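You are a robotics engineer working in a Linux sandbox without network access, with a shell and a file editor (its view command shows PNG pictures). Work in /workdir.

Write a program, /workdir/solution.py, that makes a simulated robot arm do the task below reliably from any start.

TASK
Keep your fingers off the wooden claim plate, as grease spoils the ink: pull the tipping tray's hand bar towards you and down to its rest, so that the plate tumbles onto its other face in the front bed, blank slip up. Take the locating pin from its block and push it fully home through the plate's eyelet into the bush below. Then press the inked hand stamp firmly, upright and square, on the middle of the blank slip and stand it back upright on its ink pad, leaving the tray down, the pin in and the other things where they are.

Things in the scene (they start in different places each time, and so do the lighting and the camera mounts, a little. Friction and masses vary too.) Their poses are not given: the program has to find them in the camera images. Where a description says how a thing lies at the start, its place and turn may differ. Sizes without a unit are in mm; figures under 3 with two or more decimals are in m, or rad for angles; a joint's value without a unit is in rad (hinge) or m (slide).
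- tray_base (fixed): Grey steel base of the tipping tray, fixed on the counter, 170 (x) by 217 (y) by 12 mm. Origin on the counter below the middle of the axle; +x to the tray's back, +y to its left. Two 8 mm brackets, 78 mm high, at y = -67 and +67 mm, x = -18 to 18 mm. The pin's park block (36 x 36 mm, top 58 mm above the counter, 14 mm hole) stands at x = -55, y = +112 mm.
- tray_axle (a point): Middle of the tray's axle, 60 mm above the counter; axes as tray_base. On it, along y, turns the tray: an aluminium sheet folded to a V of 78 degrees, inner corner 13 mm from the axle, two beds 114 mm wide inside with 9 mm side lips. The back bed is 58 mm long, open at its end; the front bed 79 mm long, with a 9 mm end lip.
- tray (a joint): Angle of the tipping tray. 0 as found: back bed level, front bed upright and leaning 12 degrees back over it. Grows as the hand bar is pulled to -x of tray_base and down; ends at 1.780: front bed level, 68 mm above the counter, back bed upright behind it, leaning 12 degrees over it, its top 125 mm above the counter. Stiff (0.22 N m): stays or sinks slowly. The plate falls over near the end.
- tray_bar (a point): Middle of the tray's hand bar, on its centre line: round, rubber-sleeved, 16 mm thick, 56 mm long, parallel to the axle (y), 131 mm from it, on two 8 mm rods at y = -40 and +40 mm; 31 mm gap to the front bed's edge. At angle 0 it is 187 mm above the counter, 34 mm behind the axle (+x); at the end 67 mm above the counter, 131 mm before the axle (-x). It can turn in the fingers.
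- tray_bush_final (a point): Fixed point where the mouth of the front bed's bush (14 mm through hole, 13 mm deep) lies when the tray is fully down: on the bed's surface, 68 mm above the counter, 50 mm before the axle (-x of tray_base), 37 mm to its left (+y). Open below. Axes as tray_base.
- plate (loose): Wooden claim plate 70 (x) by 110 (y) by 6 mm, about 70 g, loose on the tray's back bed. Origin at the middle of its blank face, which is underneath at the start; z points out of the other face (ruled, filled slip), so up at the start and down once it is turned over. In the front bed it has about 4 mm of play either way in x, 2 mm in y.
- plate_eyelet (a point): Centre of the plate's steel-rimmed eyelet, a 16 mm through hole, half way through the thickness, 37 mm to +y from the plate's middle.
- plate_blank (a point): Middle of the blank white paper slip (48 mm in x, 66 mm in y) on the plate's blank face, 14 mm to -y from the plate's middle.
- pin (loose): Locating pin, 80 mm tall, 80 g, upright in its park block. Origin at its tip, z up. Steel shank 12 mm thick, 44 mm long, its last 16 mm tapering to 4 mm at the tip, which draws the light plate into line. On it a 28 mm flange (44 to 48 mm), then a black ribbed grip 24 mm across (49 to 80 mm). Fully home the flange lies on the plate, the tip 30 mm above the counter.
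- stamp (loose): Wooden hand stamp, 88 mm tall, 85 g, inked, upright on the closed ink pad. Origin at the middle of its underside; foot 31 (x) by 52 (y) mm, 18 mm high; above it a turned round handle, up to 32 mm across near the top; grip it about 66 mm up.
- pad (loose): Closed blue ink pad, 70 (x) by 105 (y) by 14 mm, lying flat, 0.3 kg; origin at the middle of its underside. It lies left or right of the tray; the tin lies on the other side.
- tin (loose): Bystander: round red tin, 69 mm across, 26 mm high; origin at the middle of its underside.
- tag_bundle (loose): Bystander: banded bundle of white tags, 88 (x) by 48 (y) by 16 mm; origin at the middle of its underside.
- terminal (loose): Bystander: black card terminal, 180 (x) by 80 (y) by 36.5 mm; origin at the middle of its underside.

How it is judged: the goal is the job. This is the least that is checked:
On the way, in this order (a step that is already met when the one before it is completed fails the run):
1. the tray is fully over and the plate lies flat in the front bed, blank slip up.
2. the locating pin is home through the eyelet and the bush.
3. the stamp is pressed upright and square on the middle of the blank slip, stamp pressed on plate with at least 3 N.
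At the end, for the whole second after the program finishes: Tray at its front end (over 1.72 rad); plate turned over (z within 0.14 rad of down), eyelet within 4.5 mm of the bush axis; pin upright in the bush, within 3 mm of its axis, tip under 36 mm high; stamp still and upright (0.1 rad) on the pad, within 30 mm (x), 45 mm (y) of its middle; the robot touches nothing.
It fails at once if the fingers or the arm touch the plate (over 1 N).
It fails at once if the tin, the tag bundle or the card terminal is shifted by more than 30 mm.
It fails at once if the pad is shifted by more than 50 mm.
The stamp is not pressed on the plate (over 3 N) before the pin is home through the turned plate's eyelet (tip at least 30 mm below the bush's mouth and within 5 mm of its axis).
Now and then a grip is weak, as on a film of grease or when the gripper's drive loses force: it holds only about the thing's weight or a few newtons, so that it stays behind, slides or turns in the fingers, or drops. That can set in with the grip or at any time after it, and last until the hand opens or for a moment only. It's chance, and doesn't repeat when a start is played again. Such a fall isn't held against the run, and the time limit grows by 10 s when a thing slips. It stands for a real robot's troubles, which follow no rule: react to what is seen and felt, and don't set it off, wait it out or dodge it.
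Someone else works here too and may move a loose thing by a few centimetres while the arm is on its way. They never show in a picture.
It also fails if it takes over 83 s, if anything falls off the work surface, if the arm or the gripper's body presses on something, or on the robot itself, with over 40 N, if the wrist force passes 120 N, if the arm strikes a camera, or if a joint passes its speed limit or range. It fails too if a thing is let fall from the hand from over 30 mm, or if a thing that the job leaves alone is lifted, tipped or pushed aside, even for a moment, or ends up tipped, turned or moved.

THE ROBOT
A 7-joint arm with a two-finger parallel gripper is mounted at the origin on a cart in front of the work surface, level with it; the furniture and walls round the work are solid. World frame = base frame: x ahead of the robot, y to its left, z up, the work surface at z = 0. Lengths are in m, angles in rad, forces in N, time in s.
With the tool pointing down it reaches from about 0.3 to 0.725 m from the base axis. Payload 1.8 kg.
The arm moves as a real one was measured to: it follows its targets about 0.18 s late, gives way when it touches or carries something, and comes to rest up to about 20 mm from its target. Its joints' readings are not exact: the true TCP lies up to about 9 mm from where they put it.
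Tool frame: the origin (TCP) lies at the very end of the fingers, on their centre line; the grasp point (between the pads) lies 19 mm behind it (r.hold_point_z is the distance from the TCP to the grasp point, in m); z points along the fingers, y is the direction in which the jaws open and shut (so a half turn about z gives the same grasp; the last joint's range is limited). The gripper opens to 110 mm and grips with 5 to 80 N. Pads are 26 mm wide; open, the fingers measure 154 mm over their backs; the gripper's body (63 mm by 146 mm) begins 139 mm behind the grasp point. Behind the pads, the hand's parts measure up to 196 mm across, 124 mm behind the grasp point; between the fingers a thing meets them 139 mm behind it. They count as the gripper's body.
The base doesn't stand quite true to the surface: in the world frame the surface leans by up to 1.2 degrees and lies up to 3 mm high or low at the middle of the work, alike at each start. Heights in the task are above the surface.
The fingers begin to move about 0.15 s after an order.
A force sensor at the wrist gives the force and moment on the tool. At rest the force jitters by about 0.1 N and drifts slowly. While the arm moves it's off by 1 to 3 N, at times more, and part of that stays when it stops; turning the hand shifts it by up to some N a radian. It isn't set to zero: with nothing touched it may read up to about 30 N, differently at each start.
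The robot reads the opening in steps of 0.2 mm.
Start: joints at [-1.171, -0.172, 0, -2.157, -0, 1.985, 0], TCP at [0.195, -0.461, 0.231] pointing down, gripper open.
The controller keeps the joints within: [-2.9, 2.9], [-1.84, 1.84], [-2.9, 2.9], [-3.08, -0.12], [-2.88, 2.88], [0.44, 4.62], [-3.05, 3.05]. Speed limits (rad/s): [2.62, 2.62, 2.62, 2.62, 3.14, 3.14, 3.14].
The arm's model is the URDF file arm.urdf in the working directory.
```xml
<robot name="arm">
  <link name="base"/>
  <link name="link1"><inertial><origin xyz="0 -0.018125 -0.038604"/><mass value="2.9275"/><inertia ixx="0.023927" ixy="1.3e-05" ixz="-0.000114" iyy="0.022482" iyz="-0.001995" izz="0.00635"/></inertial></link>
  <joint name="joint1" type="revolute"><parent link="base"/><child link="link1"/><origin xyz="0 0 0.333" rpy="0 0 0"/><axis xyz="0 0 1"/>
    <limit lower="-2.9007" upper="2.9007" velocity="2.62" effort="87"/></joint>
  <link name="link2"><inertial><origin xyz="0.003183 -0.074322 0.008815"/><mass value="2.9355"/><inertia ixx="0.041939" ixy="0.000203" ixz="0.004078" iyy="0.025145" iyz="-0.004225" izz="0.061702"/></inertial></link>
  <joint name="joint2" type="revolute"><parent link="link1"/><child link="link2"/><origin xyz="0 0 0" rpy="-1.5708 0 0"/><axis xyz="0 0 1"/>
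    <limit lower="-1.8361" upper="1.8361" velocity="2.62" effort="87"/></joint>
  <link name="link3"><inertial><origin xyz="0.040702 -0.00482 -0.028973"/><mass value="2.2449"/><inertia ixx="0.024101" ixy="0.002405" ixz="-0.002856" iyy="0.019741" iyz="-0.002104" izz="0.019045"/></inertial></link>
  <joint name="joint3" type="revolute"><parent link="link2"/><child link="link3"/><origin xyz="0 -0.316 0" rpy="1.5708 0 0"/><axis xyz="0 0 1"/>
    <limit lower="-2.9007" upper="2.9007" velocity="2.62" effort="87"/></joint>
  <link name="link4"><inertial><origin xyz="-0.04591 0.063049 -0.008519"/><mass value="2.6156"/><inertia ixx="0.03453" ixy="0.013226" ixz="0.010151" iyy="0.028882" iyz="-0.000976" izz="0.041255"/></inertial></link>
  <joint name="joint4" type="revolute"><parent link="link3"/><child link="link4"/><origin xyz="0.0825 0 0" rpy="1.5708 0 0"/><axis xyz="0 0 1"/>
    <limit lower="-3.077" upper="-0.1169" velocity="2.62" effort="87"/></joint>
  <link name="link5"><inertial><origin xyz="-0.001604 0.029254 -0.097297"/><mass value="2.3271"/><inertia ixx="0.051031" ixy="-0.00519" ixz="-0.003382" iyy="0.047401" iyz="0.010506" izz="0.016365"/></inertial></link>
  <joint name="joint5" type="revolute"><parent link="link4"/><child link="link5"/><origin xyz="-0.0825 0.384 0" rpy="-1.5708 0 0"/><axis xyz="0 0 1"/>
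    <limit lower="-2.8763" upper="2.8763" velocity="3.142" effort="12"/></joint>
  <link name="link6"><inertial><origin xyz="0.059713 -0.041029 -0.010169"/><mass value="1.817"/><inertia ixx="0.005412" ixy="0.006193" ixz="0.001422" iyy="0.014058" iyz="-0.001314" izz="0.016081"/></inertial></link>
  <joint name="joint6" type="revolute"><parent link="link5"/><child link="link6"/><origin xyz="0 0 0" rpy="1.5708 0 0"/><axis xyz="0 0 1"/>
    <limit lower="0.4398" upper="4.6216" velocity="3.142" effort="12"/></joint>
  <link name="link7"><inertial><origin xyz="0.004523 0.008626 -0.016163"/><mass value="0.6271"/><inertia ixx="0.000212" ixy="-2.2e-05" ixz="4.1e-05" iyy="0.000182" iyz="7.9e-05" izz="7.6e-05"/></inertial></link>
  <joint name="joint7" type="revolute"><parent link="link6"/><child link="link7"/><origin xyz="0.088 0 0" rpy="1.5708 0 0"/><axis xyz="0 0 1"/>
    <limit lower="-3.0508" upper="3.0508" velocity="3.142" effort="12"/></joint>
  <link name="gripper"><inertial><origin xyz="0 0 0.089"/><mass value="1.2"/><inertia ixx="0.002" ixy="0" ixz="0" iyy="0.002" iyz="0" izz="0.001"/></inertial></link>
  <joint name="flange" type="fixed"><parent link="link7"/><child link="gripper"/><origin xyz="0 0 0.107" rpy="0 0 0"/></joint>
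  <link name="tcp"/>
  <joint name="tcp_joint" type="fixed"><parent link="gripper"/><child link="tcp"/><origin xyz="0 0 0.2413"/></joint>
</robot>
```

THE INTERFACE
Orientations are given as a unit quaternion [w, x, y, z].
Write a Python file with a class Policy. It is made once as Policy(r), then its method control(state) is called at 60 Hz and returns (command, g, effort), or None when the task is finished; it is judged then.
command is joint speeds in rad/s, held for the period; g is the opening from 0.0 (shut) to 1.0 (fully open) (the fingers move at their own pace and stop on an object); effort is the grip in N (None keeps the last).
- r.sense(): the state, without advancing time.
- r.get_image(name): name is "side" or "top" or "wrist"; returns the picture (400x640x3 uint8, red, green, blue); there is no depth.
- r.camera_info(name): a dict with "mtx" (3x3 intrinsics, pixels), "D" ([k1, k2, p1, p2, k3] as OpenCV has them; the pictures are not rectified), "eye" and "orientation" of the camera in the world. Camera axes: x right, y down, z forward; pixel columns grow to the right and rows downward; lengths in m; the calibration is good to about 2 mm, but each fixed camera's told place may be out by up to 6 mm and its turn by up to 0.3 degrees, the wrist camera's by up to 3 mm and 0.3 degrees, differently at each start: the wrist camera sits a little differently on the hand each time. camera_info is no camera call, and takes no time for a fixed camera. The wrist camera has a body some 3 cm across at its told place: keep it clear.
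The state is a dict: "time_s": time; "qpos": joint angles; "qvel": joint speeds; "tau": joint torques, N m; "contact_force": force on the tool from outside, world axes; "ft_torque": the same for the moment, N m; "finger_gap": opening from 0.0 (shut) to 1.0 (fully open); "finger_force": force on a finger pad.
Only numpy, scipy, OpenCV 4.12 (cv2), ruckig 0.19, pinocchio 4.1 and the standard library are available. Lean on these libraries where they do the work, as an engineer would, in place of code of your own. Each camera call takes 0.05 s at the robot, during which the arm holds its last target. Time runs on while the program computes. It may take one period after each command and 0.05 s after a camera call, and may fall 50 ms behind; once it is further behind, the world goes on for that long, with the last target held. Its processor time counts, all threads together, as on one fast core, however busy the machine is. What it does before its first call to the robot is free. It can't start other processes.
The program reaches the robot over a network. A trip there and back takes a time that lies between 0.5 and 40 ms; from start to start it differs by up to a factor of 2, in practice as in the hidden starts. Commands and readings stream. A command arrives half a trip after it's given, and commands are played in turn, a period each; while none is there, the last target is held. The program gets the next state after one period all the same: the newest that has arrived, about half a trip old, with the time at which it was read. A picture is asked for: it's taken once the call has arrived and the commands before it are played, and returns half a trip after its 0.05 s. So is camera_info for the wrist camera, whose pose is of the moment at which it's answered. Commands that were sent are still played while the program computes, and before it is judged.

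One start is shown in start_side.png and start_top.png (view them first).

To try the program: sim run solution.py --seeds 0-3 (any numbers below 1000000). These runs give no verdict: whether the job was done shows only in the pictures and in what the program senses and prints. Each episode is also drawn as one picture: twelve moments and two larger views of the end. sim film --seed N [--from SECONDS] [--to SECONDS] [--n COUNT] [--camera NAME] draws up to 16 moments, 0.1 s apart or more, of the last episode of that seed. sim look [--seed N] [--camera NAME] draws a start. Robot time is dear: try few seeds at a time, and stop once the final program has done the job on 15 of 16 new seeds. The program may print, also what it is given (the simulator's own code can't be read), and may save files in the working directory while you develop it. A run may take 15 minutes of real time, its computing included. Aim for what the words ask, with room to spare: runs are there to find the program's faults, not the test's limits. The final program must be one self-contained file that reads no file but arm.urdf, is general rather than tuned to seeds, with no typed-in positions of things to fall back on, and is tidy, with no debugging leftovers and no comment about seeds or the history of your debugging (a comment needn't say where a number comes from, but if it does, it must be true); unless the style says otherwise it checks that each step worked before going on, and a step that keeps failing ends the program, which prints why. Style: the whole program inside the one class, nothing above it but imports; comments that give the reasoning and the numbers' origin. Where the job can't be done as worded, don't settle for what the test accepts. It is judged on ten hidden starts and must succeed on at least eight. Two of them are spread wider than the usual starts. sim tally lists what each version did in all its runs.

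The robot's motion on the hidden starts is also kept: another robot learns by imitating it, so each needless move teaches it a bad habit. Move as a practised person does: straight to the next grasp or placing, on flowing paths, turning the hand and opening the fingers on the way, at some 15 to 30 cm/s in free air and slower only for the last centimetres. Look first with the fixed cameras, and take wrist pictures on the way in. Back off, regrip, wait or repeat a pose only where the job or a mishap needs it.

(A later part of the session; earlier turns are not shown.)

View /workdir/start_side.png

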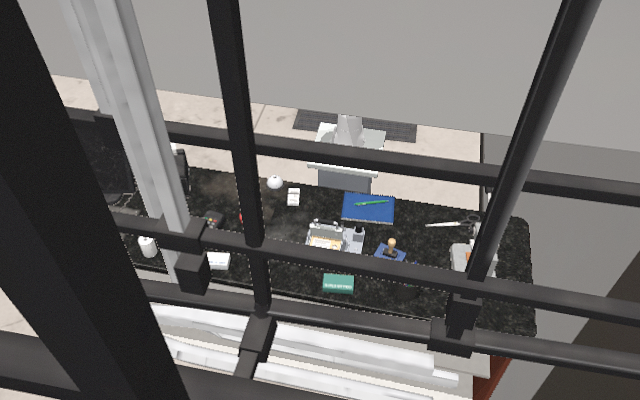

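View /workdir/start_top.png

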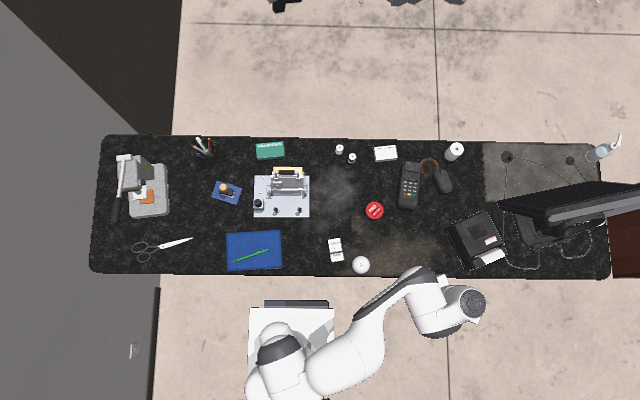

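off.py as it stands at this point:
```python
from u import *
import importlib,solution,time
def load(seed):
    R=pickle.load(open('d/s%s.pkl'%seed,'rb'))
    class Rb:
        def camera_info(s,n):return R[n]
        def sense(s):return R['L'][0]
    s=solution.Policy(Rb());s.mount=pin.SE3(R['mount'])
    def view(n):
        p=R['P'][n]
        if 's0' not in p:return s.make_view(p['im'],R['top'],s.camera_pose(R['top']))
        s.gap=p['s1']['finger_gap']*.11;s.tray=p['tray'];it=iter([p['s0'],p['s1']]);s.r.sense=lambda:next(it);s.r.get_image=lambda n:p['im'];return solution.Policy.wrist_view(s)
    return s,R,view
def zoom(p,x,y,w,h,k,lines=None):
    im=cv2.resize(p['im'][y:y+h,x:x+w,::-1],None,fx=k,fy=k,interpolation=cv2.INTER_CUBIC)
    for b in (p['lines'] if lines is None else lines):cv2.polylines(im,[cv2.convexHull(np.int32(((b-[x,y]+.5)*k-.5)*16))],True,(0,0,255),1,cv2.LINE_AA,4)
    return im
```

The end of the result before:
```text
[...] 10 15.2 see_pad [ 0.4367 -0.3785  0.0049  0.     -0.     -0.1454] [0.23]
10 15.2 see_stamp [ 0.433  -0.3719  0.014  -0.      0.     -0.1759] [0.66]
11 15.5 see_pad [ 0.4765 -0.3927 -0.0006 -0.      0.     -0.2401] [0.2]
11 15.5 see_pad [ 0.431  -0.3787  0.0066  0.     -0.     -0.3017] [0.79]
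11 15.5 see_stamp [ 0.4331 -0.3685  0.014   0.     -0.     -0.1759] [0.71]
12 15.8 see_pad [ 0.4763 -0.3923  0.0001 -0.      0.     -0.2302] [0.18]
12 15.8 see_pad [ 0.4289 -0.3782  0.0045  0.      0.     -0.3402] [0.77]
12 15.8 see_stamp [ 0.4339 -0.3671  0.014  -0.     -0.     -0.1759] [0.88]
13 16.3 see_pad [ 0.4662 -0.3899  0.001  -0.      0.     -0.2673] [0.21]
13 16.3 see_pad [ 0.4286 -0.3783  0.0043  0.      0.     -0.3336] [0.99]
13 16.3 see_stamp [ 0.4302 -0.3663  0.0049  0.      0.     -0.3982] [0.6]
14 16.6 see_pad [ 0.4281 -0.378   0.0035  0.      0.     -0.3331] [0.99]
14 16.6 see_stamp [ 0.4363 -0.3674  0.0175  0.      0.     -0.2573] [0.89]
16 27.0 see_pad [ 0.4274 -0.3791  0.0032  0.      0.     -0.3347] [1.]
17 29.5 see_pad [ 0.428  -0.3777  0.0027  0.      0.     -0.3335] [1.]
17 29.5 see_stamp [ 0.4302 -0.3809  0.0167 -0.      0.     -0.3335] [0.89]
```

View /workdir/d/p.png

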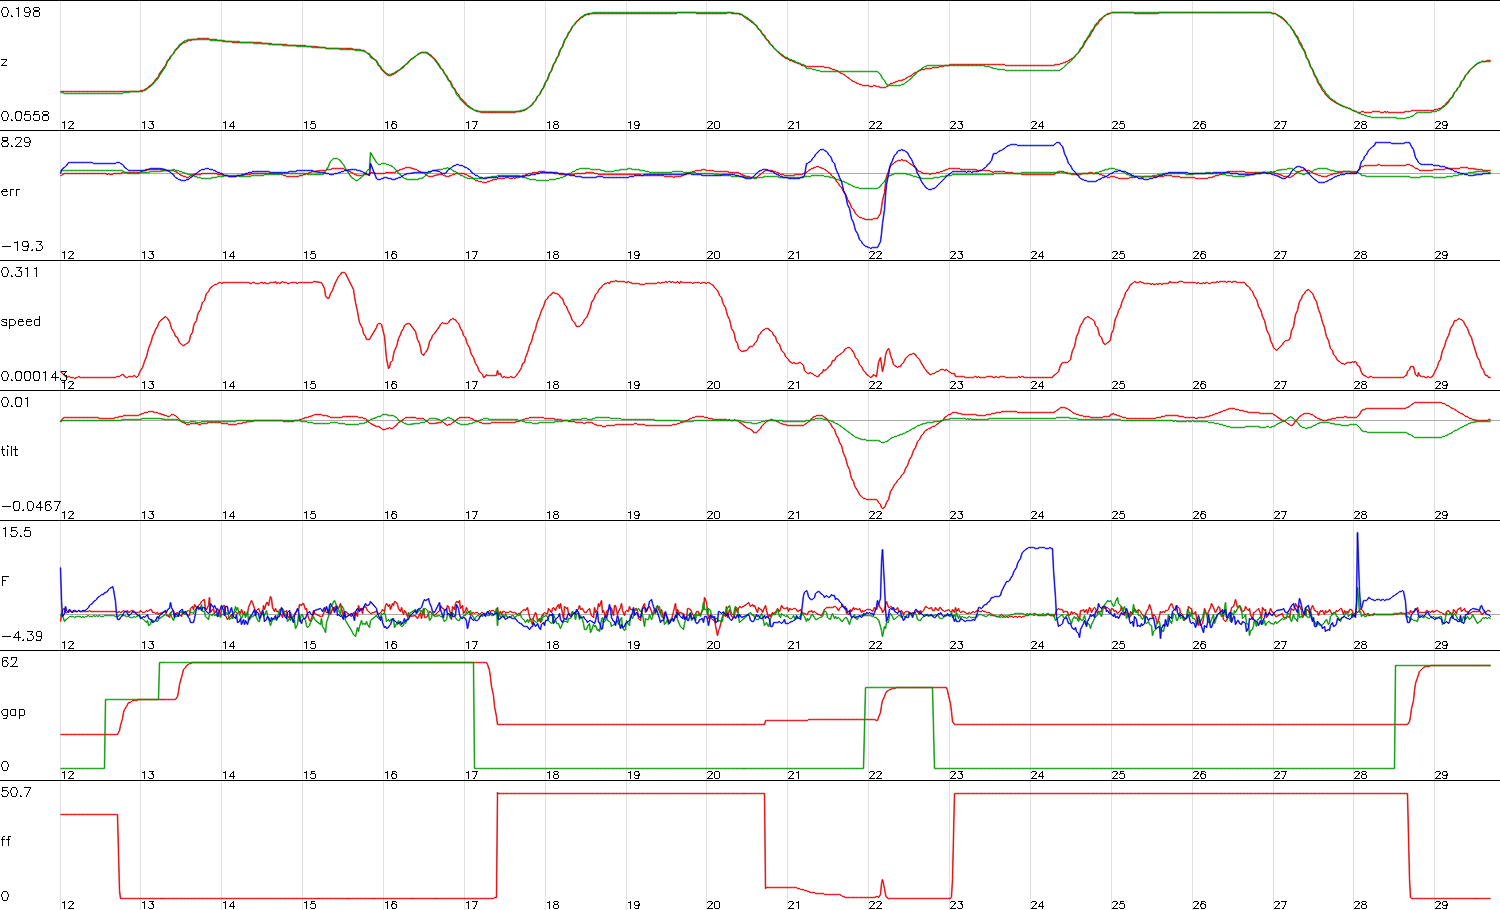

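```bash
cd /workdir; python3 -c "
from off import *
s,R,view=load(13);I=[]
for n in (10,11,12,13):
  v=view(n);s.pad=[f for f in R['F'] if f[0]==n][0][2];s.stamp=s.over(s.pad,.014) if n==10 else [f for f in R['F'] if f[0]==n-1 and f[1]=='see_stamp'][0][3]
  h=[s.at(s.stamp,1.1*b) for b in (s.knob,s.neck,s.foot)]
  t=time.time();print(s.match_pad(v,s.pad,[.16,.16],s.pad[5],h),time.time()-t,s.match_pad(v,s.pad,[.16,.16],s.pad[5]))
  I.append(np.vstack([zoom(R['P'][n],280,100,300,200,2),cv2.cvtColor(cv2.resize(v['blue'][100:300,280:580],None,fx=2,fy=2),8)*3]))
v=view(9);f=[f for f in R['F'] if f[0]==9 and f[1]=='see_plate'][0];s.tray=[f for f in R['F'] if f[0]==9][0][3]
pts,nr=s.outline(v,f[3],s.paper,s.cover(v,v['hidden']+[s.at(s.tray,s.back_bed)]));px=s.project(v,s.at(f[3],pts));d,g=s.edges(v['wood'],-1,px,nr,3);print(np.c_[px,d,g].round(1)[::4].T)
I[1]=np.vstack([zoom(R['P'][9],320,170,150,100,4),zoom(R['P'][9],320,170,150,100,4,[s.project(v,s.at(s.tray,s.back_bed))])])
cv2.imwrite('d/m.png',np.hstack(I[:3]))
"
```

View /workdir/d/m.png

```text
(array([ 0.445 , -0.378 ,  0.0056,  0.    ,  0.    , -0.0712]), 0.2952616214752197) 0.006223440170288086 (array([ 0.429 , -0.374 ,  0.0056,  0.    ,  0.    , -0.3854]), 0.4730324149131775)
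(array([ 0.429 , -0.378 ,  0.0056,  0.    ,  0.    , -0.2806]), 0.6192749738693237) 0.005255937576293945 (array([ 0.429 , -0.378 ,  0.0056,  0.    ,  0.    , -0.2806]), 0.6345477104187012)
(array([ 0.429 , -0.378 ,  0.0056,  0.    ,  0.    , -0.2806]), 0.5541765689849854) 0.005242586135864258 (array([ 0.429 , -0.378 ,  0.0056,  0.    ,  0.    , -0.2806]), 0.5481967926025391)
(array([ 0.429 , -0.378 ,  0.0056,  0.    ,  0.    , -0.2806]), 0.578143835067749) 0.005133628845214844 (array([ 0.429 , -0.378 ,  0.0056,  0.    ,  0.    , -0.2806]), 0.585852324962616)
[[460.8 459.7 458.6 368.  367.5 367.9 368.2]
 [221.1 233.1 244.8 260.1 249.2 237.5 225.5]
 [  2.    1.7   1.5   0.8  -0.1  -0.4  -0.1]
 [  1.    1.    1.    1.    1.    1.    1. ]]
```

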